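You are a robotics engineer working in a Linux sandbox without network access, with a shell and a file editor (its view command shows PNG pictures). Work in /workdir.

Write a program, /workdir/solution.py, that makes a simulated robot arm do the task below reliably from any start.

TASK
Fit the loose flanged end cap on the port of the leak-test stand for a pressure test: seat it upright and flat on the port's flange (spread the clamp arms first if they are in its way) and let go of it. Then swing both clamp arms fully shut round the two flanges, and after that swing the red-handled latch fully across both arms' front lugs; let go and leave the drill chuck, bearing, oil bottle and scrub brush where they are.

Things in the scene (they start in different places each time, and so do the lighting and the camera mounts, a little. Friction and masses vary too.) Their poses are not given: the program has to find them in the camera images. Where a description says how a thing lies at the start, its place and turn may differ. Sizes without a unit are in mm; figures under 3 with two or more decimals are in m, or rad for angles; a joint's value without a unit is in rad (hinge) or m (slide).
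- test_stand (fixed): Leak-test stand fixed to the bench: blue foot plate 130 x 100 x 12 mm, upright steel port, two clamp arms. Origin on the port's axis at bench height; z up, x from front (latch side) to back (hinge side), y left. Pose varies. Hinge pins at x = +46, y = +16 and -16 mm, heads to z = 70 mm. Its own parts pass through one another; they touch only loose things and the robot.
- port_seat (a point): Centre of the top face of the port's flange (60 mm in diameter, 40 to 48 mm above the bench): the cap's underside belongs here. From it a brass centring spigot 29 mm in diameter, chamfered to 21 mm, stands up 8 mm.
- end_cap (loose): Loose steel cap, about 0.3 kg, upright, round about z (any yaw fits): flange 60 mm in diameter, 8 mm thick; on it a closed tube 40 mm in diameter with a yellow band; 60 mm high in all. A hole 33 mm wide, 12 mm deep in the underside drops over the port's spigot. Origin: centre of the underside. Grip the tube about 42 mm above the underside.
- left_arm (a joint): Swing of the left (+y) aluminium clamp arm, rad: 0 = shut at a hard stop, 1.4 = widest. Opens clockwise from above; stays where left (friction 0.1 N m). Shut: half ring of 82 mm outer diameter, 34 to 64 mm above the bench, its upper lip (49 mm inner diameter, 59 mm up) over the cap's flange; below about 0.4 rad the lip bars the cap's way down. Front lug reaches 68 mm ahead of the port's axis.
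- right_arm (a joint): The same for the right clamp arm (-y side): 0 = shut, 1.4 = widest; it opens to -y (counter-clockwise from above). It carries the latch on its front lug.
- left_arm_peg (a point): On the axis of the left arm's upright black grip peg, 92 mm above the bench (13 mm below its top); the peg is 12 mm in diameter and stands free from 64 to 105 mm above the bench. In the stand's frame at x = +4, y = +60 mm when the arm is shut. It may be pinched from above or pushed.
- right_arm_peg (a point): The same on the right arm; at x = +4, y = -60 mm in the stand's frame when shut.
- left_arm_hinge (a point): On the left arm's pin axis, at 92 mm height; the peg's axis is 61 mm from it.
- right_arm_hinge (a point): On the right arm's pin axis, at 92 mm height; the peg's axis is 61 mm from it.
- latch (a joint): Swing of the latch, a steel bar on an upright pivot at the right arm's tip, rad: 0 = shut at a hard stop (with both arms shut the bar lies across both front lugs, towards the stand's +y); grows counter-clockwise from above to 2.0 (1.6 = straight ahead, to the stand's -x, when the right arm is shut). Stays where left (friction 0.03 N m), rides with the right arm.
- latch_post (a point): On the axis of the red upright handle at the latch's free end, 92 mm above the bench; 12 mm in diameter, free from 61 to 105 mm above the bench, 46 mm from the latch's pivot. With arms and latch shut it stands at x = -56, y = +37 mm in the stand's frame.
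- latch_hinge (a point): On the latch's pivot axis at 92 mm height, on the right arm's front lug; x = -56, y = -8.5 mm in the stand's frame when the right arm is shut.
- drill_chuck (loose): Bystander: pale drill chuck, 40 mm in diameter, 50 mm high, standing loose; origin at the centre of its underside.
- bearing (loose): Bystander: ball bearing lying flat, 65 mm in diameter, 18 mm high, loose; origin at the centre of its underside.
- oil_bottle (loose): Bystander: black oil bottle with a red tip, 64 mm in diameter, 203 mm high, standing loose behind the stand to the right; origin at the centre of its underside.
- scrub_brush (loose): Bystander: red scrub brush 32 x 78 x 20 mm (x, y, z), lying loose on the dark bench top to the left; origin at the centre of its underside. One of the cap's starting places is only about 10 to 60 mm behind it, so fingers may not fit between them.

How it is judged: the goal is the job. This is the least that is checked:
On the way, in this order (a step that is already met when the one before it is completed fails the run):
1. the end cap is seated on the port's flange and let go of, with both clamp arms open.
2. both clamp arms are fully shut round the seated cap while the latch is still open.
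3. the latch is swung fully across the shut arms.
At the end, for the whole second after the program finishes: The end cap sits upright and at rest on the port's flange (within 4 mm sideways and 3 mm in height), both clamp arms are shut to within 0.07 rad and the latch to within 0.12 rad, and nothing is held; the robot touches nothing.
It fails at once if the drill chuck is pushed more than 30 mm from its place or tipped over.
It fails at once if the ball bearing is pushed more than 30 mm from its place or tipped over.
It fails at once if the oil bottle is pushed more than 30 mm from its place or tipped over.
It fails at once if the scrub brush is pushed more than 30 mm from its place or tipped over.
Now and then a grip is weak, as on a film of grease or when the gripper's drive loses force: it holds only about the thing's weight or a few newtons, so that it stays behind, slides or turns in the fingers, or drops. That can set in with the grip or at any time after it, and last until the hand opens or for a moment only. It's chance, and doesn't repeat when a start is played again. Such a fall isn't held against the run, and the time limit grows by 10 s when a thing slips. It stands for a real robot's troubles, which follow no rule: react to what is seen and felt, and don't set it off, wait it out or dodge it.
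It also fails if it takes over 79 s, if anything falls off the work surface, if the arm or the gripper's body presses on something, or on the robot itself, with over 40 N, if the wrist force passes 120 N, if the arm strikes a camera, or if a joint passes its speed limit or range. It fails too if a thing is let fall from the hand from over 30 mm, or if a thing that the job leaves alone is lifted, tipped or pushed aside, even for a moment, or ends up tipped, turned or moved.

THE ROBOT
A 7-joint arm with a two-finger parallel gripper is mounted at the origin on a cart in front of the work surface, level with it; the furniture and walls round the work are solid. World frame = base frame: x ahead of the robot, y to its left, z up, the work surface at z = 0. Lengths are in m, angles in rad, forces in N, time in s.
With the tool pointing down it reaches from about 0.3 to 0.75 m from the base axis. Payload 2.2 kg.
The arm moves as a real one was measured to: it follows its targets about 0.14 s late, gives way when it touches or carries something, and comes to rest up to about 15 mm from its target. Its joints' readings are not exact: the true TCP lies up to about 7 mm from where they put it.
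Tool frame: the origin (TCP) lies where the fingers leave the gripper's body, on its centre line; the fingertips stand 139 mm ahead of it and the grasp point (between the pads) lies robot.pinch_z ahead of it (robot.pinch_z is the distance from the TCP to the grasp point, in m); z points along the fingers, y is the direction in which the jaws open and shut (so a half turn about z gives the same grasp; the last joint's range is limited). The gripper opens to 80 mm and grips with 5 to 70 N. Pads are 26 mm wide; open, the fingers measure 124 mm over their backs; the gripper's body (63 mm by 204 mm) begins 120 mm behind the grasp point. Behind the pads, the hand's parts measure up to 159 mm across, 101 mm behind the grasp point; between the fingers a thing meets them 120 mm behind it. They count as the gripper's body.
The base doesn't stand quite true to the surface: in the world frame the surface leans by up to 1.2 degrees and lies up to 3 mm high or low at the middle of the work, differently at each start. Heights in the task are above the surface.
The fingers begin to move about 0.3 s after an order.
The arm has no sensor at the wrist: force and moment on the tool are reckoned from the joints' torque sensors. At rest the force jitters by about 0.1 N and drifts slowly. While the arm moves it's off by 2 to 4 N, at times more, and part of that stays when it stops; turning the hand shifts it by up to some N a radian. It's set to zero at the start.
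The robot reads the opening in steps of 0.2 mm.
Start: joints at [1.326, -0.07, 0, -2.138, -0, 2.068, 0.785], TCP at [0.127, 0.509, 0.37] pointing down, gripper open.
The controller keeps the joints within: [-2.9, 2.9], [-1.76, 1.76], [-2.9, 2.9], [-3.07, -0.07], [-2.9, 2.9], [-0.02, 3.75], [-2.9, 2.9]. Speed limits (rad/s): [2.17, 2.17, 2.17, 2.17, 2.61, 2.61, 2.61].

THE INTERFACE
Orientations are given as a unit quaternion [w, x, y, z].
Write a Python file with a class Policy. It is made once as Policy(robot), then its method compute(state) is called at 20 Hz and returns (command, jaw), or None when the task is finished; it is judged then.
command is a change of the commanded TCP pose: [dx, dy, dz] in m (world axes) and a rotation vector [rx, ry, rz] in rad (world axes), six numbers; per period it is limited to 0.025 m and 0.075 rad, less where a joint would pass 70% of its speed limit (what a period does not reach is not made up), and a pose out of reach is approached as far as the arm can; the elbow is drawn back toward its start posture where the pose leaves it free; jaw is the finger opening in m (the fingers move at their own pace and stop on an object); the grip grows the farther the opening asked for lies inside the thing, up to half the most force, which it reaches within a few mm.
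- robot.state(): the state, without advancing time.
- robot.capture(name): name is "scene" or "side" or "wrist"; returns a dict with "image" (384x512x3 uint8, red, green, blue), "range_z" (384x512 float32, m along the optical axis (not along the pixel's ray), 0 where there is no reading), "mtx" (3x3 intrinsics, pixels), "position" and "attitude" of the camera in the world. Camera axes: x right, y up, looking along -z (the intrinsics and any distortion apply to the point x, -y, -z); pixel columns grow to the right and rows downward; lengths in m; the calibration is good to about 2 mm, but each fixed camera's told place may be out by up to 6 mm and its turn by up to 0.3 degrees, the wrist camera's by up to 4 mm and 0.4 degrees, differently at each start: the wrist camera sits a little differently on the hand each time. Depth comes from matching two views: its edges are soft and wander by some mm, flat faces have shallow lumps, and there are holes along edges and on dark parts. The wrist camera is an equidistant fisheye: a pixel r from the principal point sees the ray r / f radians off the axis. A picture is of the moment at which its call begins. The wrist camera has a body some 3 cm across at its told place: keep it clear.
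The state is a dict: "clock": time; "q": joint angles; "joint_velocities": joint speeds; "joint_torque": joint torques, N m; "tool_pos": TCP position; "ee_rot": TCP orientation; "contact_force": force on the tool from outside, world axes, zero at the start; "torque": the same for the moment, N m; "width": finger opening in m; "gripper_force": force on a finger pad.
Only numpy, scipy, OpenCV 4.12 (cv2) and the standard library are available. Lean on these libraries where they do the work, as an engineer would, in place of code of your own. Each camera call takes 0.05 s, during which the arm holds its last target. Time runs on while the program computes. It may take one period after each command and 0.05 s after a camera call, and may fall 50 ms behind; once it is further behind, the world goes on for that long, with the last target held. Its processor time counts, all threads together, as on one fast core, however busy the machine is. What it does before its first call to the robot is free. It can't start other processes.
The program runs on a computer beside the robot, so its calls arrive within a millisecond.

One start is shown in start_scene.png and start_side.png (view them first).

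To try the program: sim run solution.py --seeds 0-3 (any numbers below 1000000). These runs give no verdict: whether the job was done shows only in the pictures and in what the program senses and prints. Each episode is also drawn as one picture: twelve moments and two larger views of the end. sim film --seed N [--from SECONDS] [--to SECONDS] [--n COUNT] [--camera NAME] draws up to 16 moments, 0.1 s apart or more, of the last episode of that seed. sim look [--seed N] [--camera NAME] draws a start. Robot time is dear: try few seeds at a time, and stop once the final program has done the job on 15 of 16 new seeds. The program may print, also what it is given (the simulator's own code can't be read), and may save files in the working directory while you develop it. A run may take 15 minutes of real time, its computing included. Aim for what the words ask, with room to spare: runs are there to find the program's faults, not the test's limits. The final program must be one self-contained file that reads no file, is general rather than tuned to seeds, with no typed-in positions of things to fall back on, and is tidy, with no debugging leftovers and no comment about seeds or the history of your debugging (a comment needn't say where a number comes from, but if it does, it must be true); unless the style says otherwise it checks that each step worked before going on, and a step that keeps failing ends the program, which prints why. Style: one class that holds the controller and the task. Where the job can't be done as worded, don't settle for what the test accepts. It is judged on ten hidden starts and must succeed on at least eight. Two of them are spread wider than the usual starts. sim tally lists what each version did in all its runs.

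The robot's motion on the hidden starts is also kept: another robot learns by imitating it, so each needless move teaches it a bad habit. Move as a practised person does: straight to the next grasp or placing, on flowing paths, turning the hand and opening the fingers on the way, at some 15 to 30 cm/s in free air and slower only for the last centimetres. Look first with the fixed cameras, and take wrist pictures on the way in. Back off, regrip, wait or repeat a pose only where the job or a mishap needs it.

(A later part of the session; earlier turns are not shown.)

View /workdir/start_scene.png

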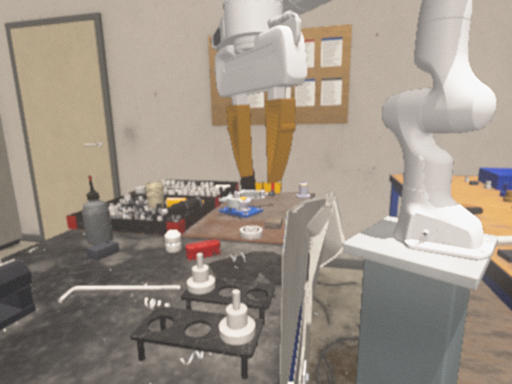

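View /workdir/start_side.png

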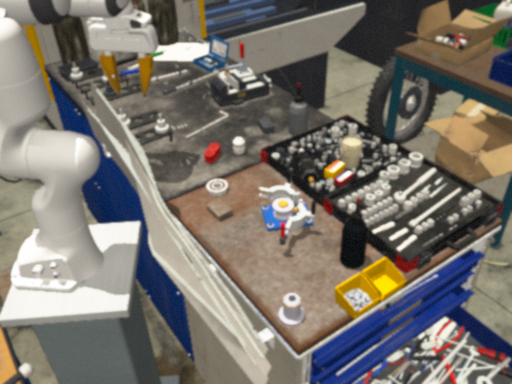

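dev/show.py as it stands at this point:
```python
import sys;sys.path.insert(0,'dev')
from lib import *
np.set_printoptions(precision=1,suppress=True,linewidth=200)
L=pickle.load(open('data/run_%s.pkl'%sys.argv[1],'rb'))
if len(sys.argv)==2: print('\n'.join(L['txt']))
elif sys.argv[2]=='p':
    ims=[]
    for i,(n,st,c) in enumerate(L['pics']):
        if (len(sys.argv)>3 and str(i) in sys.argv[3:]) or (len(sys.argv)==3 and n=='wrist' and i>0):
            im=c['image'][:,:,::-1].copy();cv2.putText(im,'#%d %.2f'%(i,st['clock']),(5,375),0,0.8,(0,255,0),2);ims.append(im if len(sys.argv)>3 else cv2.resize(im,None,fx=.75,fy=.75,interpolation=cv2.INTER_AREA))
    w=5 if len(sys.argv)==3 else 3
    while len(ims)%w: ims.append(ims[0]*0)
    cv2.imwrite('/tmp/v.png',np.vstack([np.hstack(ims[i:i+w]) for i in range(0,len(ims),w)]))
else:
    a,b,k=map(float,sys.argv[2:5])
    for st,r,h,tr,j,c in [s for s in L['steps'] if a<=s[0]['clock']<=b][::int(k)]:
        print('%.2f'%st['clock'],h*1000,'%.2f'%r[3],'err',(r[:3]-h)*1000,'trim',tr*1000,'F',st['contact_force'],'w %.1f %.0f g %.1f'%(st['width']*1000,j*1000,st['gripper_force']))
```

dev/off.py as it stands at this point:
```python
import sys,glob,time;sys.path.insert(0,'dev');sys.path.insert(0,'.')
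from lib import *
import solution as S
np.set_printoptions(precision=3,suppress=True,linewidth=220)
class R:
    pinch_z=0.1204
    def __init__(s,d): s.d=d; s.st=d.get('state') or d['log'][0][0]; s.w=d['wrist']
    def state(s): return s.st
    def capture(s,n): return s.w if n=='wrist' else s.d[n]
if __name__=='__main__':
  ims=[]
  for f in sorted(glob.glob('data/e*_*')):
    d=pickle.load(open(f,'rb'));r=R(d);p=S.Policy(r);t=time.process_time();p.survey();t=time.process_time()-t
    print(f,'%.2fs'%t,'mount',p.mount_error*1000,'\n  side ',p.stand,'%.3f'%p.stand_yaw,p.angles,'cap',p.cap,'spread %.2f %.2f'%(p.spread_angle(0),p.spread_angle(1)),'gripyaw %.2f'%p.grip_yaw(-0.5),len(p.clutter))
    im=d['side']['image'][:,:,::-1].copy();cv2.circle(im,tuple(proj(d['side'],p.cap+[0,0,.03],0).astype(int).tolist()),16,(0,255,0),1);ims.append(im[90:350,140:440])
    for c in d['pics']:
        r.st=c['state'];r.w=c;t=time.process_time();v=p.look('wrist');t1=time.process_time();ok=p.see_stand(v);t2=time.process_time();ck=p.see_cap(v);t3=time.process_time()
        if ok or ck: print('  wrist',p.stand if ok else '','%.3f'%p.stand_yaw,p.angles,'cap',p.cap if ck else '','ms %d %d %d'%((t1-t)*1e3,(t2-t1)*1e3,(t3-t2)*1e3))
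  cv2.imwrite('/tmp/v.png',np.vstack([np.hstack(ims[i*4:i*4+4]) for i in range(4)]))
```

```bash
cd /workdir; python3 dev/show.py 36076 0 25 2 | cut -c1-170; cat > dev/t.py <<'E'
import sys;sys.path.insert(0,'dev')
from off import *
def load(f):
    d=pickle.load(open(f,'rb'))
    if 'steps' in d: d=dict(state=d['pics'][0][1],wrist=d['pics'][0][2],side=d['pics'][1][2],scene=d['pics'][2][2])
    return d
for f in sorted(glob.glob('data/*_*.pkl')):
    d=load(f);r=R(d);p=S.Policy(r);p.survey();o=''
    for n in('side','scene'):
        v=p.look(n);L=sorted(p.cap_candidates(v,p.raised_points(v)),key=lambda e:-e[0]);o+='  '+n
        for k in range(2):
            if not L: break
            a=L[0];o+=' | %.2f %s'%(a[0],a[1][:2]);L=[e for e in L if np.linalg.norm(e[1]-a[1])>0.04]
    print(f[5:-4],o)
E
python3 dev/t.py
```

```text
0.15 [127.9 509.4 249.9] 1.32 err [ 0. -0. -0.] trim [ 0.  -0.1 -0.   1.8 -8.8 -0.1] F [-0.1 -0.1 -0.1] w 80.5 30 g 0.0
0.49 [127.9 509.4 249.9] 1.32 err [-0. -0. -0.] trim [  1.1  -0.8   0.1   3.8 -21.   -5. ] F [-0.1 -0.1  0.1] w 80.5 30 g 0.0
0.59 [128.9 509.2 249.6] 1.32 err [-0.8 -0.   0.2] trim [  2.   -1.3   0.7   7.3 -22.3  -7.7] F [-0.7 -0.8  0.2] w 80.5 30 g 0.0
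0.69 [130.9 508.9 248.2] 1.31 err [-1.  -1.3  1.1] trim [  1.4  -2.6   2.   10.  -14.2  -7.2] F [-1.1 -1.9 -0.7] w 80.5 30 g 0.0
0.79 [133.1 507.6 245.8] 1.29 err [ 0.3 -3.1  2.6] trim [  2.4  -4.5   3.9  11.2 -18.1  -2.4] F [-1.9 -0.3 -2.5] w 74.3 30 g 0.0
0.89 [138.4 503.7 243.7] 1.25 err [ 0.1 -3.8  3.3] trim [  1.4  -5.2   5.1  13.5 -19.4  -0.9] F [-1.7 -1.  -3.2] w 64.8 30 g 0.0
0.99 [146.6 497.4 242.5] 1.20 err [-1.3 -3.5  2.7] trim [ -1.1  -4.8   4.6  14.2 -16.6   0.4] F [ 0.   0.3 -3.1] w 54.8 30 g 0.0
1.09 [155.  489.4 241.4] 1.15 err [-1.3 -3.   1.4] trim [ -1.6  -4.3   3.6  12.5 -18.9   4.1] F [-1.9 -0.4 -2. ] w 44.9 30 g 0.0
1.19 [164.3 480.2 239.4] 1.08 err [-0.7 -2.5  0.8] trim [ -1.8  -3.7   2.9  11.7 -18.3   5.2] F [-2.9 -1.4 -2. ] w 34.9 30 g 0.0
1.29 [175.1 470.  235.9] 1.00 err [-0.2 -2.5  1.1] trim [ -2.1  -3.3   3.2  11.8 -17.    5.8] F [-1.   0.3 -2.4] w 30.6 30 g 0.0
1.39 [187.6 458.9 231.7] 0.91 err [-0.1 -2.6  1.9] trim [ -2.4  -3.2   3.8  11.8 -18.6   7.7] F [ 1.  -0.2 -0.2] w 30.1 30 g 0.0
1.49 [202.  446.7 227.6] 0.82 err [-0.7 -2.6  2.2] trim [ -3.6  -2.9   4.   11.6 -18.9   8.8] F [-1.1 -1.5 -2.6] w 30.1 30 g 0.0
1.59 [217.3 433.5 223.6] 0.72 err [-1.1 -2.6  2.1] trim [ -4.4  -2.5   3.6  10.8 -18.7   9.7] F [-2.4 -0.4 -1.3] w 30.1 30 g 0.0
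1.69 [232.8 419.3 219.4] 0.61 err [-0.9 -2.5  2. ] trim [ -4.5  -2.    3.1   9.3 -19.   10.4] F [-1.8 -0.2 -1.6] w 30.1 30 g 0.0
1.79 [249.1 404.5 214.9] 0.49 err [-0.6 -2.4  2. ] trim [ -4.3  -1.4   2.8   7.8 -18.6  10.4] F [-0.2 -2.5 -2.1] w 30.1 30 g 0.0
1.89 [266.2 389.1 209.9] 0.37 err [-0.5 -2.3  2.3] trim [ -4.3  -0.8   2.6   6.4 -18.3  10.3] F [-1.1 -1.5 -2.3] w 30.1 30 g 0.0
1.99 [284.  373.3 204.7] 0.25 err [-0.6 -2.2  2.6] trim [ -4.3  -0.3   2.5   4.8 -18.2  10.2] F [ 0.7 -1.7 -2.9] w 30.1 30 g 0.0
2.09 [301.7 356.9 200.1] 0.13 err [-0.5 -1.8  2.3] trim [ -4.1   0.1   0.4   0.3 -16.    9.6] F [-1.3 -2.4 -3.2] w 30.1 30 g 0.0
2.19 [318.9 340.  196.2] 0.00 err [ 0.4 -1.   1.2] trim [ -2.9   1.   -3.   -6.  -12.5   8.4] F [-0.9 -1.1 -3.9] w 30.1 30 g 0.0
2.29 [335.4 322.8 192.2] -0.12 err [2.  0.2 0.3] trim [  2.3   5.5  -0.   -1.2 -18.1   6.6] F [-2.4 -3.3 -1. ] w 30.1 30 g 0.0
2.39 [353.5 307.6 188.3] -0.25 err [ 1.7 -0.5 -0.7] trim [  2.8   4.7  -1.3  -6.  -13.1   4.4] F [-2.1 -4.1 -0.7] w 30.1 30 g 0.0
2.49 [370.9 292.  183. ] -0.37 err [ 1.8 -0.4 -0.2] trim [ 3.   4.6 -1.3 -7.2 -6.7  0.2] F [-1.9 -2.3 -2.7] w 30.1 30 g 0.0
2.59 [387.  275.5 177.2] -0.48 err [2.6 0.9 1. ] trim [ 3.7  6.4 -0.5  0.4 -3.9 -6.3] F [-2.  -1.6 -2.9] w 30.1 30 g 0.0
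2.69 [403.8 260.3 172.5] -0.60 err [2.1 1.6 1.2] trim [  3.1   7.4  -0.6   7.6   0.6 -12.3] F [-2.4 -4.4 -3.9] w 30.1 30 g 0.0
2.84 [426.2 241.6 166.9] -0.75 err [2.5 0.1 0.6] trim [  4.5   4.8  -1.3   6.3  -1.2 -25. ] F [ 0.1 -3.5 -0.2] w 30.1 30 g 0.0
2.94 [438.8 230.9 163.4] -0.85 err [ 3.7 -1.5  0.2] trim [  6.2   2.2  -1.6   4.3  -1.5 -24.2] F [-2.6 -1.9 -2.9] w 30.1 30 g 0.0
3.09 [459.4 210.9 157.8] -0.98 err [1.8 2.  0.8] trim [  3.7   4.   -1.2   5.5   2.7 -16.8] F [-1.4 -4.8 -3.3] w 30.1 30 g 0.0
3.19 [469.4 200.6 154.4] -1.05 err [2.3 2.8 1.2] trim [  5.2   4.2  -0.1   7.4  -2.9 -27.7] F [-1.9 -4.2 -2.8] w 30.1 30 g 0.0
3.29 [478.8 193.3 152.1] -1.12 err [2.2 1.9 1. ] trim [  4.6   2.3  -0.    6.   -0.3 -22.8] F [-3.3 -3.8 -2.5] w 30.1 30 g 0.0
3.39 [486.6 187.  150.3] -1.18 err [2.  1.4 0.6] trim [  4.5   1.1   0.2   8.4   0.7 -26.2] F [-3.2 -3.4 -2.6] w 30.1 30 g 0.0
3.49 [492.3 181.2 148.6] -1.22 err [2.1 1.8 0.6] trim [  7.3   1.6   0.2  10.8  -9.8 -28.9] F [-1.4 -3.9 -0.9] w 30.1 30 g 0.0
3.59 [498.  176.7 146.3] -1.25 err [0.5 2.4 1. ] trim [  6.1   3.   -1.6   8.2  -8.3 -23.3] F [-2.7 -2.8 -1.2] w 30.1 30 g 0.0
3.69 [502.1 173.9 140.9] -1.27 err [-1.2  2.7 -0.1] trim [ 0.6  4.6 -6.8  5.   1.8 -8.3] F [-4.2 -5.3 -2. ] w 30.1 30 g 0.0
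3.79 [502.8 174.7 130.7] -1.28 err [-1.   1.1 -0.2] trim [  0.1   1.1  -7.8   6.5   1.1 -13.1] F [-1.8 -4.1 -0.3] w 30.1 30 g 0.0
3.89 [501.9 176.6 116.7] -1.28 err [-0.1 -0.9  2.2] trim [  0.8  -2.9  -3.8   8.9  -0.9 -13.1] F [-1.7 -2.7 -0.5] w 30.1 30 g 0.0
3.99 [501.4 175.6 103.9] -1.28 err [0.4 0.1 5. ] trim [  3.9  -0.2   5.4  15.5  -5.8 -14.2] F [-1.1 -2.5 -2.4] w 30.1 30 g 0.0
4.09 [502.2 173.3  98.5] -1.28 err [-0.1  2.6  4.7] trim [  0.5   4.6   5.7  14.3   1.6 -14.9] F [-3.7 -3.5 -0.9] w 30.1 30 g 0.0
4.19 [504.6 174.2 100.3] -1.29 err [-0.3  2.6  2.2] trim [ -0.1   5.1   2.    6.7   7.4 -14.9] F [-2.7 -4.2 -1.7] w 30.1 30 g 0.0
4.29 [507.4 177.9 103.5] -1.31 err [ 1.2  0.4 -0.9] trim [  2.4   0.1  -1.5   3.7  12.8 -23.5] F [-3.5 -4.3 -2.2] w 30.1 30 g 0.0
4.39 [510.3 180.2 105.2] -1.33 err [ 3.9 -0.2 -2.4] trim [  5.8  -1.9  -3.2   5.4  11.1 -27.3] F [-7.2 -5.7 -2.2] w 30.1 30 g 0.9
4.49 [513.8 180.1 103.9] -1.36 err [ 6.7  1.3 -1.1] trim [  9.   -0.1  -1.5   4.2   0.  -21.4] F [-8.4 -3.5  1.7] w 30.1 30 g 1.4
4.59 [520.5 181.2 103.3] -1.38 err [ 5.9  1.  -0.4] trim [  8.5  -0.4  -0.1   2.6  -1.6 -21.3] F [-6.4 -3.9  0.3] w 30.1 30 g 1.4
4.69 [527.3 183.  103.3] -1.40 err [ 3.8 -0.5 -0.3] trim [  7.   -2.3   0.9   4.2   0.5 -20. ] F [-6.2 -2.2 -0.8] w 30.1 30 g 1.1
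4.79 [531.3 183.4 103.6] -1.41 err [ 2.4 -0.7 -0.5] trim [  6.1  -2.2   1.4   4.9  -0.2 -16.3] F [-6.  -1.3 -1.1] w 30.1 30 g 0.9
4.89 [532.6 182.6 103.3] -1.41 err [ 1.6  0.1 -0.2] trim [  5.   -0.3   1.8   3.2  -1.2 -15.4] F [-6.2 -0.4 -0.7] w 30.1 68 g 0.8
4.99 [532.6 182.5 103.2] -1.41 err [ 1.6  0.2 -0. ] trim [  1.9  -0.5   3.7   0.6  -1.8 -12.9] F [-6.4 -1.6 -1.5] w 30.1 68 g 0.7
5.09 [532.3 182.9 103.1] -1.41 err [ 0.7 -0.5  0. ] trim [ -0.7  -1.4   7.3  -3.2   2.2 -11.2] F [-3.6 -3.1 -1.6] w 30.1 68 g 0.3
5.19 [531.3 182.8 105.2] -1.41 err [-0.8 -0.7  2.3] trim [-0.6 -0.4 13.7 -2.5 -2.2 -9.6] F [-2.3 -2.  -4.5] w 30.1 68 g 0.0
5.29 [530.7 183.4 115. ] -1.41 err [-1.4 -1.5  3.7] trim [-4.1 -4.7 12.1 -3.7  0.2 -8.5] F [-1.3 -2.4 -5.2] w 36.2 68 g 0.0
5.39 [530.5 182.5 130.9] -1.41 err [-1.3 -1.4  1.4] trim [-3.1 -4.6  7.7 -4.3 -4.1  3.9] F [-1.6 -3.2 -2.7] w 45.8 68 g 0.0
5.49 [531.6 175.9 144.9] -1.41 err [-2.4 -0.6 -2.2] trim [ -1.   -0.    2.7   2.4 -12.2   8.3] F [-1.7 -3.4 -2.2] w 55.6 68 g 0.0
5.59 [533.8 165.4 150.5] -1.41 err [-4.7 -1.5 -4.7] trim [-4.   1.1  0.3 -0.1 -6.9 12.2] F [-0.3 -1.1 -1.6] w 65.1 68 g 0.0
5.69 [532.7 149.6 147.5] -1.40 err [-3.7 -2.3 -1.7] trim [ -3.5   1.8   3.5   1.  -13.8  12.1] F [-0.8 -2.1 -0.9] w 67.6 68 g 0.0
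5.79 [532.2 128.9 142.6] -1.40 err [-3.4 -2.8  3.2] trim [ -3.5   2.8   8.4   2.8 -17.5  12.2] F [ 0.2 -1.9 -2.5] w 68.0 68 g 0.0
5.89 [532.8 103.7 141.3] -1.39 err [-4.2 -2.4  4.5] trim [ -4.5   4.4   9.3   3.3 -16.4  12.7] F [-2.4 -0.5 -3.5] w 68.0 68 g 0.0
5.99 [533.3  75.4 143.9] -1.38 err [-4.9 -1.7  1.9] trim [ -5.    6.1   6.1   2.5 -12.9  12.7] F [-2.4 -1.2 -2.1] w 68.0 68 g 0.0
6.09 [532.8  45.6 146.6] -1.38 err [-4.6 -1.2 -0.8] trim [-4.3  7.1  2.6  2.3 -8.2 11.4] F [-1.6 -1.7 -1.6] w 68.0 68 g 0.0
6.19 [530.9  15.5 146.6] -1.37 err [-2.8 -1.2 -0.8] trim [-2.2  7.3  1.8  4.9 -7.7  8.6] F [-0.8 -2.2 -1.2] w 68.0 68 g 0.0
6.34 [528.4 -26.5 145.1] -1.36 err [-0.6 -2.7  0.7] trim [ 2.8  4.7  2.8  9.9 -8.9  5.1] F [-1.7 -3.  -3.8] w 68.0 68 g 0.0
6.44 [526.8 -51.1 145.3] -1.35 err [ 0.7 -4.5  0.5] trim [ 4.6  1.4  1.9 12.2 -3.8  0.3] F [-2.2 -1.4 -1.1] w 68.0 68 g 0.0
6.59 [524.9 -89.5 147.1] -1.35 err [ 2.1 -0.2 -1.3] trim [ 5.5  2.9 -0.1  9.3  4.3  2.2] F [-0.9 -3.  -0.9] w 68.0 68 g 0.0
6.69 [ 524.3 -108.5  147.6] -1.34 err [ 1.9  0.5 -1.8] trim [ 5.3  1.1 -0.8 10.2  4.9  3.2] F [-3.2 -3.2 -0.6] w 68.0 68 g 0.0
6.79 [ 523.8 -121.   146.2] -1.34 err [ 1.5 -0.4 -0.4] trim [ 7.7 -3.9 -1.3  5.8 -9.4 -0.8] F [-2.7 -2.9 -1.5] w 68.0 68 g 0.0
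6.89 [ 523.9 -129.1  141.7] -1.34 err [0.7 0.3 0.6] trim [ 3.9 -1.9 -6.8  3.5 -3.8  4.3] F [-2.9 -2.6 -1.5] w 68.0 68 g 0.0
7.04 [ 525.  -134.2  125.1] -1.34 err [-0.9  3.8  0.1] trim [  2.8   0.3 -10.3   2.6  -6.5   2.7] F [-2.6 -6.7  0.3] w 68.0 68 g 0.0
7.14 [ 526.5 -131.9  106.8] -1.34 err [-2.4  1.4  1.3] trim [ 0.2 -4.  -9.8  1.7 -2.3 -0.5] F [-1.8 -4.1 -0.8] w 68.0 68 g 0.0
7.24 [ 525.4 -129.9   83.6] -1.34 err [-1.3 -0.5  5.5] trim [ 1.  -6.6 -4.2  3.9 -4.5 -2.2] F [-0.1 -4.5 -2. ] w 68.0 68 g 0.0
7.34 [ 523.2 -131.2   62.7] -1.34 err [1.2 1.  8. ] trim [  5.2  -4.6   2.4   8.4 -14.9  -2. ] F [-2.3 -4.  -2.3] w 68.0 28 g 0.0
7.44 [ 523.1 -133.2   48.9] -1.34 err [1.6 3.4 6.5] trim [  5.4  -0.1   4.5  13.6 -13.7  -1.6] F [-4.1 -4.4 -3.3] w 68.0 28 g 0.0
7.54 [ 523.3 -132.6   42.4] -1.34 err [1.7 3.  2.9] trim [  5.6   3.4   7.3  16.7 -11.3   1.3] F [-1.5 -4.6 -2.4] w 68.0 28 g 0.0
7.64 [ 524.1 -129.6   41.7] -1.34 err [0.9 0.  0. ] trim [  4.6  -0.3   3.2  11.4 -11.1  -2.2] F [-1.7 -5.3 -2.3] w 65.8 28 g 0.0
7.74 [ 525.7 -127.4   42.2] -1.34 err [-0.7 -2.2 -0.4] trim [ 1.  -4.8  2.   7.3 -6.4 -8.4] F [-1.3 -4.5 -1.6] w 57.1 28 g 0.0
7.84 [ 525.4 -128.4   42.1] -1.34 err [-0.4 -1.2 -0.3] trim [ 1.5 -3.2  2.2  4.6 -6.3 -3.5] F [-1.3 -3.7 -2.2] w 47.3 28 g 0.0
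7.94 [ 524.8 -130.7   42. ] -1.34 err [ 0.2  1.1 -0.2] trim [ 2.7  2.   2.4  2.3 -5.9  8.2] F [-2.  -3.7 -0.6] w 37.4 28 g 22.2
8.04 [ 525.  -130.4   42. ] -1.34 err [ 0.   0.8 -0.2] trim [ 1.8  1.6  4.3  0.7 -3.6  6.8] F [-1.8 -5.1  1.4] w 37.1 28 g 35.0
8.14 [ 525.6 -129.3   42.1] -1.34 err [-0.5 -0.3 -0.3] trim [-0.6  2.8  7.9  6.2  2.6 -3.2] F [-2.1 -5.2 -3.8] w 37.1 28 g 35.0
8.24 [ 524.7 -126.9   42.9] -1.34 err [ 0.3 -2.7  3.3] trim [ -0.6   2.6  15.5   9.4   0.1 -10.1] F [-1.4 -5.1 -8.6] w 37.1 28 g 35.0
8.34 [ 523.4 -124.4   50.9] -1.34 err [ 1.6 -5.1  8.1] trim [ -0.7   1.2  22.7   8.2  -7.7 -11. ] F [-2.6 -4.9 -9.6] w 37.1 28 g 35.0
8.44 [ 525.3 -124.1   71.5] -1.34 err [-0.3 -5.5  6.6] trim [ -3.9   0.4  21.9   5.3  -7.3 -10.5] F [-3.  -3.2 -9.6] w 37.1 28 g 35.0
8.54 [ 527.4 -125.1  101.1] -1.34 err [-2.4 -4.5 -0. ] trim [ -7.3  -1.1  14.7   1.1  -1.7 -12.2] F [-0.6 -4.7 -7.7] w 37.1 28 g 35.0
8.64 [ 525.8 -124.7  129.6] -1.34 err [-0.9 -4.  -5.1] trim [-6.  -2.5  8.1 -2.8 -0.3 -9.9] F [-1.3 -4.3 -7.1] w 37.1 28 g 35.0
8.74 [ 522.9 -119.6  150.8] -1.34 err [ 0.6 -1.7 -5.6] trim [ -4.1  -4.6   5.2  -7.2  -4.8 -11.4] F [-3.9 -3.2 -5.1] w 37.1 28 g 35.0
8.84 [ 522.  -107.7  162.5] -1.33 err [-1.   0.8 -2.3] trim [ -1.8  -6.6   6.3 -12.2 -17.7 -12.5] F [-1.9 -5.7 -5.2] w 37.1 28 g 35.0
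8.94 [520.4 -89.5 165.6] -1.33 err [-3.1  2.9  1.7] trim [ -3.4  -6.8   9.3 -10.2 -19.1 -12.4] F [ 0.1 -5.7 -5.6] w 37.1 28 g 35.0
9.04 [516.  -64.6 164.4] -1.32 err [-3.2  3.   3.2] trim [ -3.3  -8.   10.5 -10.  -24.4 -12.9] F [-1.9 -6.  -7.5] w 37.1 28 g 35.0
9.14 [510.8 -35.1 163.4] -1.31 err [-3.   1.6  4.2] trim [ -2.7  -9.9  10.8 -10.6 -25.5 -14.1] F [-1.8 -6.  -5.6] w 37.1 28 g 35.0
9.29 [502.2   8.7 164.3] -1.30 err [-2.4  1.9  3.4] trim [ -1.2  -8.5   8.6  -8.5 -21.7 -16.1] F [-2.3 -3.2 -6.6] w 37.1 28 g 35.0
9.39 [496.7  33.9 164.9] -1.30 err [-1.9  4.5  2.8] trim [ -0.2  -3.9   7.2  -6.9 -20.4 -13.4] F [-2.  -6.7 -7.5] w 37.1 28 g 35.0
9.54 [489.8  72.3 164. ] -1.29 err [-1.3  1.1  3.7] trim [  0.   -3.1   7.2  -4.6 -17.9 -12.4] F [-0.6 -3.5 -4.3] w 37.1 28 g 35.0
9.64 [486.1  90.7 163.3] -1.28 err [-0.6 -0.6  4.3] trim [  0.1  -1.7   7.9  -4.3 -18.6 -10.8] F [-1.5 -2.5 -7.4] w 37.1 28 g 35.0
9.79 [483.3 104.3 163.3] -1.28 err [-0.  -2.   4.4] trim [  1.1  -5.2   8.6  -4.4 -21.1 -11.3] F [-1.6 -3.6 -6. ] w 37.1 28 g 35.0
9.89 [483.6 104.4 163.3] -1.28 err [-0.4 -1.6  4.3] trim [  2.2  -5.2   8.1  -4.1 -26.1 -10.3] F [-1.4 -4.6 -5.5] w 37.1 28 g 35.0
9.99 [485.  102.2 162.8] -1.28 err [-1.8  0.5  4.2] trim [  0.5  -1.4   3.   -6.2 -19.    1. ] F [-1.7 -3.3 -3.8] w 37.1 28 g 35.0
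10.14 [483.6  99.9 155.8] -1.28 err [-0.4  0.7  2.1] trim [  2.6   0.3  -1.6  -5.2 -13.9   3.2] F [-1.5 -3.6 -3.5] w 37.1 28 g 35.0
10.24 [481.   99.5 146. ] -1.28 err [2.2 0.3 1.2] trim [  5.8  -0.7  -2.5  -4.4 -15.6  -0.9] F [-1.7 -5.6 -4.4] w 37.1 28 g 35.0
10.34 [481.3  99.6 132.4] -1.28 err [1.9 0.3 2.7] trim [  7.4  -0.1   1.8  -5.1 -17.1  -3.4] F [-3.8 -4.6 -4.6] w 37.1 28 g 35.0
10.44 [482.3  99.6 118.5] -1.28 err [0.8 0.3 4.9] trim [  4.7   0.3   5.3  -5.9 -16.5  -5.5] F [-4.5 -2.8 -5.2] w 37.1 28 g 35.0
10.54 [482.7  99.5 108.7] -1.28 err [0.3 0.4 5.6] trim [  2.9   0.5  10.6  -7.2 -21.4  -6. ] F [-1.3 -2.8 -5.2] w 37.1 28 g 35.0
10.64 [482.1  99.7 104.8] -1.28 err [0.7 0.4 4.4] trim [  3.    0.1  10.4  -6.8 -25.8  -8.3] F [-1.8 -3.4 -6.4] w 37.1 28 g 35.0
10.74 [482.9 100.5 105.1] -1.28 err [-0.1 -0.3  2.2] trim [  1.   -1.6   5.   -7.1 -17.6  -9.2] F [-1.5 -4.2 -5.8] w 37.1 28 g 35.0
10.84 [483.3 100.7 104.6] -1.28 err [-0.5 -0.5  0.3] trim [  0.4  -2.    1.9  -8.2 -12.7  -7.9] F [-1.7 -3.5 -4.7] w 37.1 28 g 35.0
10.94 [481.4  99.4 101.6] -1.28 err [1.4 0.8 0.2] trim [  4.9   0.8   3.7  -6.5 -19.5  -5.5] F [-1.7 -2.9 -4.4] w 37.1 28 g 35.0
11.04 [480.8  98.8  97.3] -1.28 err [2.  1.4 0.9] trim [  7.    2.1   5.2  -5.2 -22.6  -5.6] F [-1.9 -4.7 -5.3] w 37.1 28 g 35.0
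11.14 [482.2 100.   93.8] -1.28 err [0.5 0.2 0.8] trim [  7.    2.1   5.2  -5.2 -22.6  -5.6] F [-1.1 -4.6 -5.2] w 37.1 28 g 35.0
11.29 [483.5 101.5  90.7] -1.28 err [-0.6 -0.3 -0. ] trim [  1.9  -1.3   6.8  -8.9  -6.1 -12. ] F [-2.4 -4.4 -3.5] w 37.1 58 g 35.0
11.39 [483.6 101.4  90.7] -1.28 err [-0.7 -0.2 -0.1] trim [  1.6  -1.2   6.8  -8.2  -4.8 -10.4] F [-2.5 -4.4 -3.4] w 37.1 58 g 35.0
11.49 [483.6 101.2  90.7] -1.28 err [-0.7  0.  -0. ] trim [ 1.5 -0.7  6.8 -7.6 -4.2 -7.5] F [-2.9 -3.8 -3.5] w 37.1 58 g 35.0
11.59 [483.6 101.2  90.7] -1.28 err [-0.7 -0.  -0. ] trim [ 1.4 -0.7  6.8 -7.1 -3.4 -8. ] F [-2.8 -4.  -3.8] w 37.1 58 g 35.0
11.69 [483.6 101.   90.7] -1.28 err [-0.7  0.1 -0.1] trim [ 1.1 -0.4  6.7 -6.7 -2.6 -7.5] F [-2.9 -4.  -3.6] w 43.4 58 g 0.0
11.84 [483.7 100.5  90.8] -1.28 err [-0.8  0.6 -0.2] trim [ 0.6  0.8  6.5 -6.1 -1.9 -5.5] F [-3.2 -4.2 -3.7] w 56.3 58 g 0.0
11.94 [483.6 100.8  90.8] -1.28 err [-0.6  0.4 -0.2] trim [ 1.9  0.5 11.8 -4.7 -5.6 -6.6] F [-3.  -3.7 -3.9] w 57.8 58 g 0.0
12.04 [484.  101.3  93. ] -1.28 err [-1.1 -0.1 -1.2] trim [-0.2 -0.7 14.5 -3.8 -2.9 -8.2] F [-3.7 -3.6 -4.9] w 57.9 58 g 0.0
12.19 [485.6 100.5 107.4] -1.28 err [-2.6  0.6 -0.6] trim [-3.9  1.6 15.9  0.7 -3.3 -6.2] F [-1.3 -4.  -4. ] w 57.9 30 g 0.0
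12.29 [485.5 100.5 122.9] -1.28 err [-2.5  0.6 -0.8] trim [ -2.    1.1  12.7   4.5  -3.7 -21.1] F [-1.  -4.8 -3.9] w 57.9 30 g 0.0
12.39 [487.6 104.6 140.6] -1.28 err [-2.6  0.5 -4.3] trim [ -1.3  -1.   -0.2   4.7  10.6 -27.7] F [-2.1 -5.4 -0.1] w 57.9 30 g 0.0
12.49 [491.2 113.2 150.5] -1.27 err [-0.9  2.9 -5.8] trim [  2.3   0.3  -4.9   1.9  16.3 -22.1] F [-3.2 -4.1 -3. ] w 55.8 30 g 0.0
12.64 [498.2 135.4 150.1] -1.26 err [ 3.9  5.7 -4.3] trim [  7.1   2.7  -3.6  -8.5  13.6 -12.4] F [-2.  -6.6 -2.5] w 42.3 30 g 0.0
< truncated lines 118-120 >
...w 30.1 30 g 0.0
13.04 [522.8 185.4 135.1] -1.23 err [-1.1 -4.2 -0. ] trim [  2.1  -7.4  -3.2 -11.1  -8.3 -11.7] F [-1.9 -2.6 -1.6] w 30.1 30 g 0.0
13.14 [523.  181.1 124.4] -1.23 err [-1.  -0.2 -0.2] trim [ 0.5 -0.5 -2.7 -8.7 -9.2 -4.4] F [-2.4 -3.2 -1.3] w 30.1 30 g 0.0
13.24 [522.7 178.2 112.4] -1.23 err [-0.7  2.8  1. ] trim [-0.7  5.   1.  -6.3 -8.6  1.7] F [-1.5 -5.7 -1.9] w 30.1 30 g 0.0
13.34 [521.2 180.  103.6] -1.23 err [0.8 1.  1.9] trim [  1.6   1.4   9.4  -6.2 -19.3   8.1] F [-2.3 -3.9 -3.8] w 30.1 30 g 0.0
13.44 [520.3 182.7 101.7] -1.22 err [ 0.5 -1.9  0.9] trim [  2.3  -4.1   9.9  -2.5 -21.5  -0. ] F [-1.7 -3.8 -2.6] w 30.1 30 g 0.0
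13.54 [520.8 183.2 103.1] -1.21 err [-3.7 -3.  -0.7] trim [ -2.   -5.4   9.2  -1.4 -18.4   0.5] F [-0.5 -2.5 -2.5] w 30.1 30 g 0.0
13.64 [517.6 180.5 103.7] -1.18 err [-6.2 -1.6 -1.3] trim [ -4.9  -3.6   9.    1.3 -17.6  -0.1] F [ 1.6 -2.2 -2.2] w 30.1 30 g 0.0
13.74 [511.5 177.7 103.5] -1.15 err [-7.  -1.1 -1.3] trim [ -6.2  -2.5   9.    3.  -13.2  -1.5] F [ 0.3 -0.6 -3.1] w 30.1 30 g 1.6
13.84 [504.7 176.6 103.3] -1.12 err [-7.6 -3.3 -1.3] trim [-7.3 -4.4  8.6  2.7 -5.6 -3. ] F [ 2.   0.4 -2.9] w 30.1 30 g 1.7
13.94 [496.3 174.2 103. ] -1.08 err [-6.1 -4.9 -1.2] trim [-5.7 -7.4  7.9  3.9 -6.7 -4.3] F [ 0.5  2.5 -2.5] w 30.1 30 g 1.5
14.04 [488.8 170.4 103.1] -1.05 err [-4.4 -5.4 -1.4] trim [-4.1 -9.1  6.7  3.8 -8.2 -2.4] F [-0.3  1.3 -2.7] w 30.1 30 g 1.3
14.14 [484.4 164.6 103.2] -1.03 err [-4.1 -3.2 -1.6] trim [-4.4 -7.   5.8  5.7 -5.8  2. ] F [-1.5  0.7 -2.3] w 30.1 30 g 1.1
14.24 [481.3 159.8 103. ] -1.01 err [-3.7 -0.9 -1.4] trim [-4.9 -3.4  5.6  5.8 -5.5  7.9] F [-0.2 -0.3 -1.9] w 30.1 30 g 0.9
14.34 [478.9 157.9 102.8] -1.01 err [-3.3 -0.6 -1.2] trim [-4.9 -3.   5.8  6.6 -6.5  2.1] F [ 1.  -1.3 -2. ] w 30.1 30 g 0.9
14.44 [477.5 157.1 102.9] -1.01 err [-4.2 -1.2 -1.4] trim [-6.2 -4.   5.3  6.7 -3.4  0.1] F [ 1.7 -2.9 -2.8] w 30.1 30 g 0.9
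14.54 [475.8 155.5 102.6] -1.01 err [-4.7 -1.  -1.1] trim [-7.6 -3.2  4.8  7.3 -1.2  3.6] F [-0.2 -1.1 -1.9] w 30.1 30 g 0.9
14.64 [475.3 155.3 102.9] -1.01 err [-5.6 -1.7 -1.4] trim [-10.2  -4.6   3.5   3.6   7.3   3.5] F [ 0.3 -0.8 -4.2] w 30.1 30 g 2.0
14.74 [475.2 155.3 102.8] -1.01 err [0. 0. 0.] trim [-1.7 -2.2  5.2  3.  10.   2.7] F [ 0.9  0.3 -3.5] w 30.1 30 g 2.3
14.84 [475.8 155.3 103.4] -1.01 err [-0.5 -0.  -0.6] trim [-2.5 -1.6  3.8  2.7 12.8  3.8] F [-1.1 -1.3 -5.8] w 30.1 30 g 1.3
14.94 [475.7 155.2 103.6] -1.01 err [-0.2  0.2 -0.8] trim [-2.4 -0.9  7.1  3.1 12.4  4.5] F [-0.5 -0.6 -7.1] w 30.1 30 g 1.6
15.04 [476.1 155.3 105.3] -1.01 err [ 1.2  1.3 -1.4] trim [-1.8  0.1 12.4  4.7  7.8  5.3] F [-3.1 -3.8 -6.5] w 30.1 30 g 0.7
15.14 [477.8 155.4 112.1] -1.01 err [1.4 2.3 0. ] trim [-2.   0.2 15.3  9.2 -0.6  0.6] F [-2.  -4.3 -4.1] w 30.1 30 g 0.0
15.24 [481.3 155.2 125.7] -1.01 err [-1.8  2.7 -0.4] trim [-5.4  1.4 12.4  9.9 -0.6 -9. ] F [-2.1 -3.3 -1.9] w 30.1 30 g 0.0
15.34 [484.7 151.2 140.7] -1.03 err [-3.3  2.8 -2.7] trim [-6.5  4.4  4.4  1.2  2.9 14.5] F [-0.5 -2.9 -1.7] w 30.1 30 g 0.0
15.49 [489.8 135.8 149.6] -1.13 err [ 1.3 -1.5 -4.1] trim [-2.   3.3 -1.3 -0.  13.3  7.1] F [-1.  -2.2 -3.1] w 30.1 30 g 0.0
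15.59 [493.3 121.2 148.1] -1.23 err [ 7.4 -6.8 -2.6] trim [  3.9  -1.2  -0.4   4.5  13.6 -22.6] F [-3.8 -0.7 -0.6] w 30.1 30 g 0.0
15.69 [501.4 100.8 146.7] -1.35 err [10.3 -8.9 -1.1] trim [  7.3  -3.5   0.8   9.9  13.5 -29.1] F [-1.8 -1.5 -3.5] w 30.1 30 g 0.0
15.84 [522.7  59.8 147.3] -1.52 err [ 4.8 -0.3 -1.8] trim [  3.    1.2   0.4   5.9  10.6 -24.9] F [-1.2 -3.7 -2.6] w 30.1 30 g 0.0
15.94 [534.4  36.9 147. ] -1.61 err [ 1.2  5.6 -1.5] trim [  1.2   4.6   1.7   8.1   2.8 -34.4] F [-1.7 -5.1 -0.6] w 30.1 30 g 0.0
16.04 [539.4  26.2 144.9] -1.66 err [1.3 5.6 0.7] trim [  1.3   8.5   1.1  12.4  -4.9 -27.8] F [-2.9 -5.7 -3.6] w 30.1 30 g 0.0
16.14 [540.3  27.4 141.7] -1.68 err [1.8 1.4 1. ] trim [  0.6   1.5  -2.4   7.9  -3.7 -11. ] F [-4.5 -5.2 -1.5] w 30.1 30 g 0.0
16.24 [541.6  29.7 136. ] -1.68 err [ 0.4 -0.9 -1.1] trim [-0.7 -3.4 -5.7  6.9 -1.3 -8.2] F [-3.3 -3.3  1.2] w 30.1 30 g 0.0
16.34 [541.6  28.8 124.7] -1.68 err [ 0.5  0.1 -0.7] trim [-1.1 -1.5 -4.5 10.3 -0.1 -5.7] F [-1.8 -4.4 -0.5] w 30.1 30 g 0.0
16.44 [540.3  27.1 111.3] -1.68 err [1.8 1.7 2. ] trim [ 1.   1.5  1.8 12.4 -5.4 -0.4] F [-3.2 -4.  -1. ] w 30.1 30 g 0.0
16.54 [539.8  26.9 102.3] -1.68 err [2.2 2.  3.2] trim [  0.    2.6   9.2  14.4 -12.8 -10.6] F [-3.4 -3.4 -3.1] w 30.1 30 g 0.0
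16.64 [540.   28.2 100.9] -1.68 err [0.8 0.5 1.7] trim [ -1.2   0.3   9.2   9.8 -16.  -13.6] F [-4.1 -2.7 -2.2] w 30.1 30 g 0.0
16.74 [540.1  28.4 102.5] -1.70 err [-3.  -0.2 -0. ] trim [ -5.2  -0.    8.4   7.2 -14.6  -8.3] F [-3.5 -4.3 -3.4] w 30.1 30 g 0.0
16.84 [535.9  28.1 103. ] -1.73 err [-4.6 -0.3 -0.7] trim [ -6.9  -0.5   8.3   4.2 -15.1  -4.4] F [-1.6 -3.3 -3. ] w 30.1 30 g 0.0
16.94 [529.   28.2 102.8] -1.76 err [-5.2 -0.2 -0.6] trim [ -7.7  -1.3   8.5   0.1 -11.7  -2.4] F [ 0.1 -3.7 -2.6] w 30.1 30 g 1.3
17.04 [521.7  27.5 102.5] -1.80 err [-6.4  1.6 -0.6] trim [-9.2  1.3  8.3 -2.9 -6.5  2.8] F [ 2.3 -5.7 -3. ] w 30.1 30 g 1.7
17.14 [512.2  27.6 102.3] -1.84 err [-5.6  3.7 -0.6] trim [-8.8  4.3  7.8 -1.  -8.6  0.6] F [ 2.8 -6.5 -2.4] w 30.1 30 g 1.7
17.24 [503.   30.5 102.4] -1.87 err [-4.4  4.1 -0.8] trim [ -8.    4.9   6.8   1.8  -9.8 -19.2] F [ 0.9 -6.9 -2.3] w 30.1 30 g 1.4
17.34 [495.2  35.8 102.5] -1.89 err [-3.4  2.3 -1. ] trim [ -7.3   3.2   5.7  -2.5  -8.  -12.6] F [-1.3 -5.4 -1.1] w 30.1 30 g 1.1
17.44 [489.   40.3 102.3] -1.89 err [-2.3  1.  -0.9] trim [-6.4  2.1  5.  -4.3 -7.3  2.8] F [-1.5 -5.1 -1. ] w 30.1 30 g 0.9
17.54 [485.   42.9 102. ] -1.89 err [-1.4  0.6 -0.7] trim [-5.7  1.6  5.  -3.9 -8.1 -4.7] F [-0.8 -5.2 -2.6] w 30.1 30 g 0.8
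17.64 [483.   44.  101.8] -1.89 err [-1.4  0.7 -0.6] trim [-5.9  1.7  5.3 -4.7 -9.  -7.7] F [ 0.2 -5.3 -1.4] w 30.1 30 g 0.7
17.74 [481.8  44.7 101.9] -1.89 err [-2.4  0.7 -0.6] trim [-7.1  1.9  5.2 -5.5 -7.9 -5.8] F [ 0.5 -4.7 -1.2] w 30.1 30 g 0.8
17.84 [480.1  45.7 101.8] -1.89 err [-3.3  0.5 -0.5] trim [-8.4  1.6  4.8 -5.6 -5.9 -5.6] F [ 1.3 -4.  -1.4] w 30.1 30 g 0.9
17.94 [479.1  46.3 102.1] -1.89 err [-4.4  0.7 -0.8] trim [-11.    1.5   3.5  -4.4   2.6  -7.5] F [ 3.1 -4.9 -2.6] w 30.1 30 g 2.0
18.04 [478.9  46.3 101.9] -1.89 err [0. 0. 0.] trim [-4.3 -0.1  4.4 -4.4  8.  -7.8] F [ 3.9 -5.3 -2.1] w 30.1 30 g 2.7
18.14 [479.2  46.3 102.1] -1.89 err [-0.3 -0.  -0.2] trim [-4.6 -0.3  3.9 -4.8 10.  -7.9] F [ 2.5 -5.6 -2.9] w 30.1 30 g 1.7
18.24 [479.3  46.2 102.2] -1.89 err [-0.4  0.  -0.3] trim [-4.7 -1.3  3.6 -5.3 13.4 -7.5] F [ 2.4 -5.6 -3.1] w 30.1 30 g 1.6
18.34 [479.3  46.  102.7] -1.89 err [ 0.8 -0.1 -0.8] trim [-3.4 -1.7 10.3 -5.   8.6 -6.7] F [ 3.3 -4.7 -5.5] w 30.1 30 g 1.6
18.49 [480.7  46.1 109.6] -1.89 err [ 2.6 -1.3  1.7] trim [-2.9 -3.6 16.3 -5.9 -3.  -3.3] F [-1.8 -4.9 -5.1] w 30.1 30 g 0.0
18.59 [482.4  46.5 121.9] -1.89 err [ 1.2 -1.8  2.3] trim [-9.1 -3.9 11.8 -8.6 -0.8  9.6] F [-2.4 -3.2 -3.9] w 30.1 30 g 0.0
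18.69 [482.9  46.6 137.7] -1.88 err [-0.1 -1.5 -1. ] trim [-6.9 -1.4  5.8 -6.  -9.4  1.4] F [-3.4 -2.1 -3.4] w 30.1 30 g 0.0
18.79 [480.9  47.5 147.5] -1.84 err [-0.4 -1.2 -4.2] trim [-6.3 -0.8  1.8 -6.4 -6.3 -2.9] F [-0.3 -3.1 -2.3] w 30.1 30 g 0.0
18.89 [476.3  49.6 148.2] -1.79 err [ 0.4 -1.4 -4.5] trim [-5.6 -1.7  1.7 -6.3 -7.5 -4.7] F [-2.  -4.2 -1. ] w 30.1 30 g 0.0
18.99 [469.9  51.6 143.8] -1.72 err [ 1.6 -0.8 -0.1] trim [ -4.4  -1.3   6.4  -4.8 -16.9  -4.8] F [-2.2 -4.  -3.3] w 30.1 30 g 0.0
19.09 [464.7  53.8 140.6] -1.63 err [0.4 0.2 3.1] trim [ -5.6   0.1  10.1  -3.4 -20.6  -4.7] F [-0.6 -3.6 -2.6] w 30.1 30 g 0.0
19.19 [458.8  57.5 141.3] -1.53 err [-1.1  0.2  2.5] trim [ -7.2  -0.6   9.8  -3.5 -20.9  -5.7] F [-1.8 -5.4 -2.8] w 30.1 30 g 0.0
19.29 [451.3  62.6 144. ] -1.41 err [-1.8 -0.8 -0.3] trim [ -8.   -1.8   7.1  -3.3 -17.5  -5.9] F [-0.5 -4.6 -1.4] w 30.1 30 g 0.0
19.39 [441.4  67.5 145.6] -1.29 err [-0.6 -1.3 -1.9] trim [ -7.   -2.2   5.4  -2.5 -16.   -4.1] F [-1.2 -5.6 -1.7] w 30.1 30 g 0.0
19.54 [426.   73.7 144.8] -1.10 err [ 1.4 -0.7 -1. ] trim [ -4.9  -1.9   5.9  -3.8 -18.5  19.1] F [-0.6 -5.2 -1.6] w 30.1 30 g 0.0
19.64 [418.7  76.5 144. ] -0.98 err [-0.2  0.9 -0.3] trim [ -6.5   0.2   6.4  -0.3 -18.2  26.1] F [ 0.3 -5.6 -1.9] w 30.1 30 g 0.0
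19.74 [411.3  80.6 143.5] -0.86 err [-1.2  1.   0.2] trim [ -7.6   0.5   6.6   0.1 -18.9  24.3] F [ 0.3 -3.7 -1.3] w 30.1 30 g 0.0
19.84 [402.6  86.  143.4] -0.76 err [-0.3 -0.8  0.3] trim [ -6.7  -1.5   6.4  -2.1 -19.1   8.2] F [ 0.7 -4.4 -0.7] w 30.1 30 g 0.0
19.94 [394.4  89.7 143.7] -0.66 err [ 0.8 -1.8 -0. ] trim [ -5.5  -2.2   5.6  -0.1 -16.4  11. ] F [-0.4 -2.4 -0.8] w 30.1 30 g 0.0
20.04 [388.   91.3 144.1] -0.57 err [ 1.3 -1.1 -0.3] trim [ -3.8  -1.1   3.5   1.6 -16.4  19.2] F [-1.5 -3.5 -1.7] w 30.1 30 g 0.0
20.14 [383.6  91.9 142.5] -0.51 err [ 1.  -0.3  0.4] trim [ -3.5  -0.2  -1.6  -3.3 -11.5  25.8] F [-0.2 -4.2 -1.9] w 30.1 30 g 0.0
20.24 [380.8  92.4 136.8] -0.46 err [0.8 0.1 0.4] trim [-2.5  0.4 -3.5 -4.1 -7.5 26.5] F [-2.  -5.  -1.2] w 30.1 30 g 0.0
20.34 [377.8  93.1 127.8] -0.44 err [ 2.3 -0.1 -0.7] trim [ 1.6  0.  -2.9 -3.4 -5.7 16.8] F [-3.5 -3.  -0. ] w 30.1 30 g 0.0
20.44 [376.6  93.2 116.9] -0.44 err [ 3.4 -0.2 -1.6] trim [ 5.1  0.2 -0.2 -1.4 -6.9  6.8] F [-0.8 -2.7 -3.3] w 30.1 30 g 0.0
20.54 [378.2  93.2 107.6] -0.44 err [ 1.8 -0.2 -2.4] trim [ 1.9  0.5  0.9 -0.5 -1.7 -6.8] F [ 0.2 -4.5 -1.5] w 30.1 30 g 0.0
20.64 [377.6  92.7 100.4] -0.44 err [ 2.5  0.5 -1. ] trim [  1.2  -0.1   2.9   2.3  -1.  -10.2] F [ 0.4 -3.5 -1.9] w 30.1 30 g 0.0
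20.74 [376.6  92.4  97.8] -0.46 err [3.7 2.6 0.8] trim [ 3.1  2.5  4.5  6.  -6.8 -5.2] F [-1.4 -4.  -0.3] w 30.1 30 g 0.0
20.84 [378.4  94.3  99.3] -0.50 err [ 2.6  4.  -0.7] trim [ 2.   4.   2.5  6.6 -0.6 -4.1] F [-1.4 -5.1 -3. ] w 30.1 30 g 0.0
20.94 [381.   99.9 101.8] -0.55 err [ 1.4  3.3 -3.2] trim [ 1.1  1.8 -0.7  3.6  8.2 -6.7] F [ 0.4 -3.9 -1.8] w 30.1 30 g 0.0
21.04 [382.9 106.5 102.8] -0.61 err [ 1.8  2.4 -4. ] trim [ 1.7 -0.5 -2.4  1.3 14.2 -9.6] F [-1.2 -4.3 -0.9] w 30.1 30 g 0.0
21.14 [385.2 111.7 101.7] -0.68 err [ 3.2  3.4 -2.8] trim [ 2.8  0.9 -2.   2.8 14.4 -9.9] F [-3.6 -5.7  0.1] w 30.1 30 g 0.6
21.24 [388.5 116.7 100.3] -0.76 err [ 4.7  4.4 -1.3] trim [ 4.9  2.8 -0.6  3.5  7.4 -8.5] F [-5.2 -6.6  0.3] w 30.1 30 g 0.9
21.34 [393.8 122.8  99.6] -0.84 err [ 5.4  3.6 -0.5] trim [ 5.6  2.7  0.1  2.9  4.3 -9.2] F [-3.9 -5.  -1.8] w 30.1 30 g 1.0
21.44 [400.6 128.9  99.5] -0.91 err [ 5.   1.8 -0.2] trim [  4.4   1.3   0.3   2.6   8.4 -13.7] F [-3.4 -4.5 -2.2] w 30.1 30 g 0.8
21.54 [407.5 133.2  99.6] -0.98 err [ 4.7  0.6 -0.1] trim [  4.1   0.7   0.7   3.1   7.5 -17.7] F [-3.2 -3.4 -2.8] w 30.1 30 g 0.6
21.64 [413.9 135.3  99.7] -1.05 err [ 4.3  0.4 -0.1] trim [  4.1   0.5   1.3   3.6   4.7 -21.9] F [-3.9 -3.8 -2.4] w 30.1 30 g 0.5
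21.74 [419.6 136.3  99.9] -1.09 err [ 3.5  0.3 -0.2] trim [  3.7   0.    1.6   4.1   5.2 -27.5] F [-2.7 -2.7 -1.2] w 30.1 30 g 0.4
21.84 [423.6 136.6 100.1] -1.13 err [ 2.8  0.4 -0.3] trim [  3.    0.9   1.6   4.5   6.2 -27.1] F [-3.4 -2.1 -0. ] w 30.1 30 g 0.4
21.94 [426.3 136.9 100.3] -1.14 err [ 2.7  0.6 -0.5] trim [  3.    1.9   1.3   4.    6.  -15.5] F [-3.5 -3.7 -1.4] w 30.1 30 g 0.4
22.04 [428.4 137.6 100.4] -1.15 err [ 2.8  0.8 -0.6] trim [  3.3   2.4   1.2   3.9   6.3 -14.5] F [-2.7 -3.4 -2.3] w 30.1 30 g 0.4
22.14 [430.7 138.4 100.3] -1.15 err [ 3.   1.2 -0.5] trim [  3.8   3.1   1.5   4.4   5.2 -15. ] F [-3.6 -4.8 -2.6] w 30.1 30 g 0.4
22.24 [433.1 139.1 100.4] -1.15 err [ 2.7  1.4 -0.6] trim [  4.    3.6   2.    5.3   3.4 -15.6] F [-3.3 -5.2 -2. ] w 30.1 30 g 0.5
22.34 [433.7 139.3 100.1] -1.15 err [0. 0. 0.] trim [  0.3   1.3   2.5   7.3  -1.5 -16.3] F [-3.6 -4.6 -0.2] w 30.1 30 g 1.0
22.44 [433.7 139.3 100.1] -1.15 err [0. 0. 0.] trim [ -0.1   1.1   2.8   8.2  -3.2 -17. ] F [-3.8 -4.6 -0.1] w 30.1 30 g 0.9
22.54 [433.7 139.3 100. ] -1.15 err [0.1 0.  0.1] trim [ -1.2   0.5   3.7   8.5  -3.3 -17.3] F [-3.7 -4.5  0.1] w 30.1 30 g 0.9
22.64 [433.5 139.2 100. ] -1.15 err [-0.9 -0.4  0.1] trim [ -5.2  -1.1   5.5   5.7   6.2 -17.3] F [-2.6 -4.4 -0.2] w 30.1 30 g 0.5
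22.74 [431.7 138.7 101.1] -1.15 err [-1.4 -0.9  1.9] trim [ -6.5  -1.9   9.1   5.2   5.  -15.4] F [-0.2 -3.1 -1.8] w 30.1 30 g 0.0
22.84 [428.8 137.7 107.1] -1.15 err [ 0.4 -0.4  4. ] trim [ -2.8  -0.8  14.9   8.7  -4.2 -14.3] F [-0.9 -1.8 -5.2] w 30.1 30 g 0.0
22.94 [427.8 137.2 120.8] -1.15 err [1.4 0.1 2.5] trim [ -0.1   0.5  15.6  10.9  -6.5 -13.6] F [ 0.  -3.4 -3.5] w 30.1 30 g 0.0
23.04 [430.1 137.8 140.4] -1.15 err [-0.9 -0.5 -2.8] trim [ -2.6  -0.    9.5   8.8   1.4 -11.8] F [ 0.8 -5.1 -1.9] w 30.1 30 g 0.0
23.14 [430.9 138.  158.1] -1.15 err [-1.7 -0.7 -6.1] trim [-3.5 -0.2  3.9  7.4  5.4 -9.7] F [-2.  -2.8 -3. ] w 30.1 30 g 0.0
23.24 [429.7 137.5 168.5] -1.15 err [-0.5 -0.2 -4.3] trim [-1.   0.8  3.4  9.1  2.9 -9.2] F [-0.2 -1.7 -1.9] w 30.1 30 g 0.0
23.34 [429.  137.3 172.4] -1.15 err [ 0.2  0.  -0.2] trim [ 0.6  1.4  3.5  9.5  4.2 -9.1] F [ 0.3 -4.2 -2.8] w 30.1 30 g 0.0
e2_37307   side | 1.42 [ 0.508 -0.097] | 0.76 [ 0.646 -0.2  ]  scene | 0.91 [0.647 0.319] | 0.79 [0.629 0.359]
e2_37785   side | 1.35 [ 0.529 -0.204] | 0.79 [0.784 0.138]  scene | 0.88 [0.629 0.361] | 0.69 [0.634 0.277]
e2_39019   side | 1.40 [0.307 0.371] | 0.92 [0.177 0.59 ]  scene | 0.86 [0.626 0.27 ] | 0.85 [0.649 0.317]
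e2_39647   side | 1.33 [0.43  0.454] | 0.90 [0.203 0.588]  scene | 1.32 [0.428 0.453] | 1.02 [0.655 0.325]
e2_39786   side | 1.32 [0.346 0.4  ] | 0.99 [0.19  0.579]  scene | 1.36 [0.349 0.406] | 0.91 [0.647 0.33 ]
e2_40404   side | 1.31 [0.431 0.485] | 0.85 [0.782 0.137]  scene | 1.05 [0.647 0.332] | 0.91 [0.628 0.369]
e2_40722   side | 1.22 [0.428 0.426] | 0.77 [0.196 0.582]  scene | 0.92 [0.632 0.361] | 0.69 [0.624 0.278]
e2_40880   side | 1.29 [0.362 0.455] | 0.72 [0.635 0.237]  scene | 1.27 [0.369 0.455] | 0.86 [0.65  0.303]
e2_40907   side | 1.36 [0.427 0.435] | 0.81 [0.083 0.654]  scene | 0.83 [0.632 0.354] | 0.72 [0.623 0.271]
e2_41144   side | 1.29 [0.492 0.211] | 0.91 [0.185 0.589]  scene | 0.88 [0.642 0.329] | 0.82 [0.625 0.275]
e2_41507   side | 1.21 [0.378 0.41 ] | 0.83 [0.2   0.574]  scene | 0.97 [0.656 0.317] | 0.93 [0.637 0.361]
e2_41791   side | 1.34 [0.41  0.353] | 0.82 [0.637 0.238]  scene | 0.89 [0.642 0.326] | 0.82 [0.622 0.276]
ex_3607   side | 1.42 [ 0.527 -0.125] | 1.06 [0.193 0.586]  scene | 0.87 [0.642 0.329] | 0.81 [0.624 0.283]
ex_3802   side | 1.30 [0.459 0.357] | 0.98 [0.193 0.585]  scene | 1.27 [0.461 0.351] | 0.98 [0.645 0.321]
ex_3992   side | 1.15 [0.487 0.477] | 0.95 [0.198 0.589]  scene | 1.24 [0.481 0.476] | 1.01 [0.628 0.365]
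ex_4134   side | 1.39 [0.42  0.194] | 0.94 [0.202 0.577]  scene | 0.93 [0.645 0.329] | 0.81 [0.626 0.279]
run_36076   side | 1.42 [ 0.528 -0.124] | 1.13 [0.192 0.586]  scene | 0.88 [0.645 0.329] | 0.84 [0.623 0.281]
run_39925   side | 0.86 [ 0.3   -0.046] | 0.83 [0.198 0.588]  scene | 1.08 [0.649 0.32 ] | 1.01 [0.63  0.361]
```

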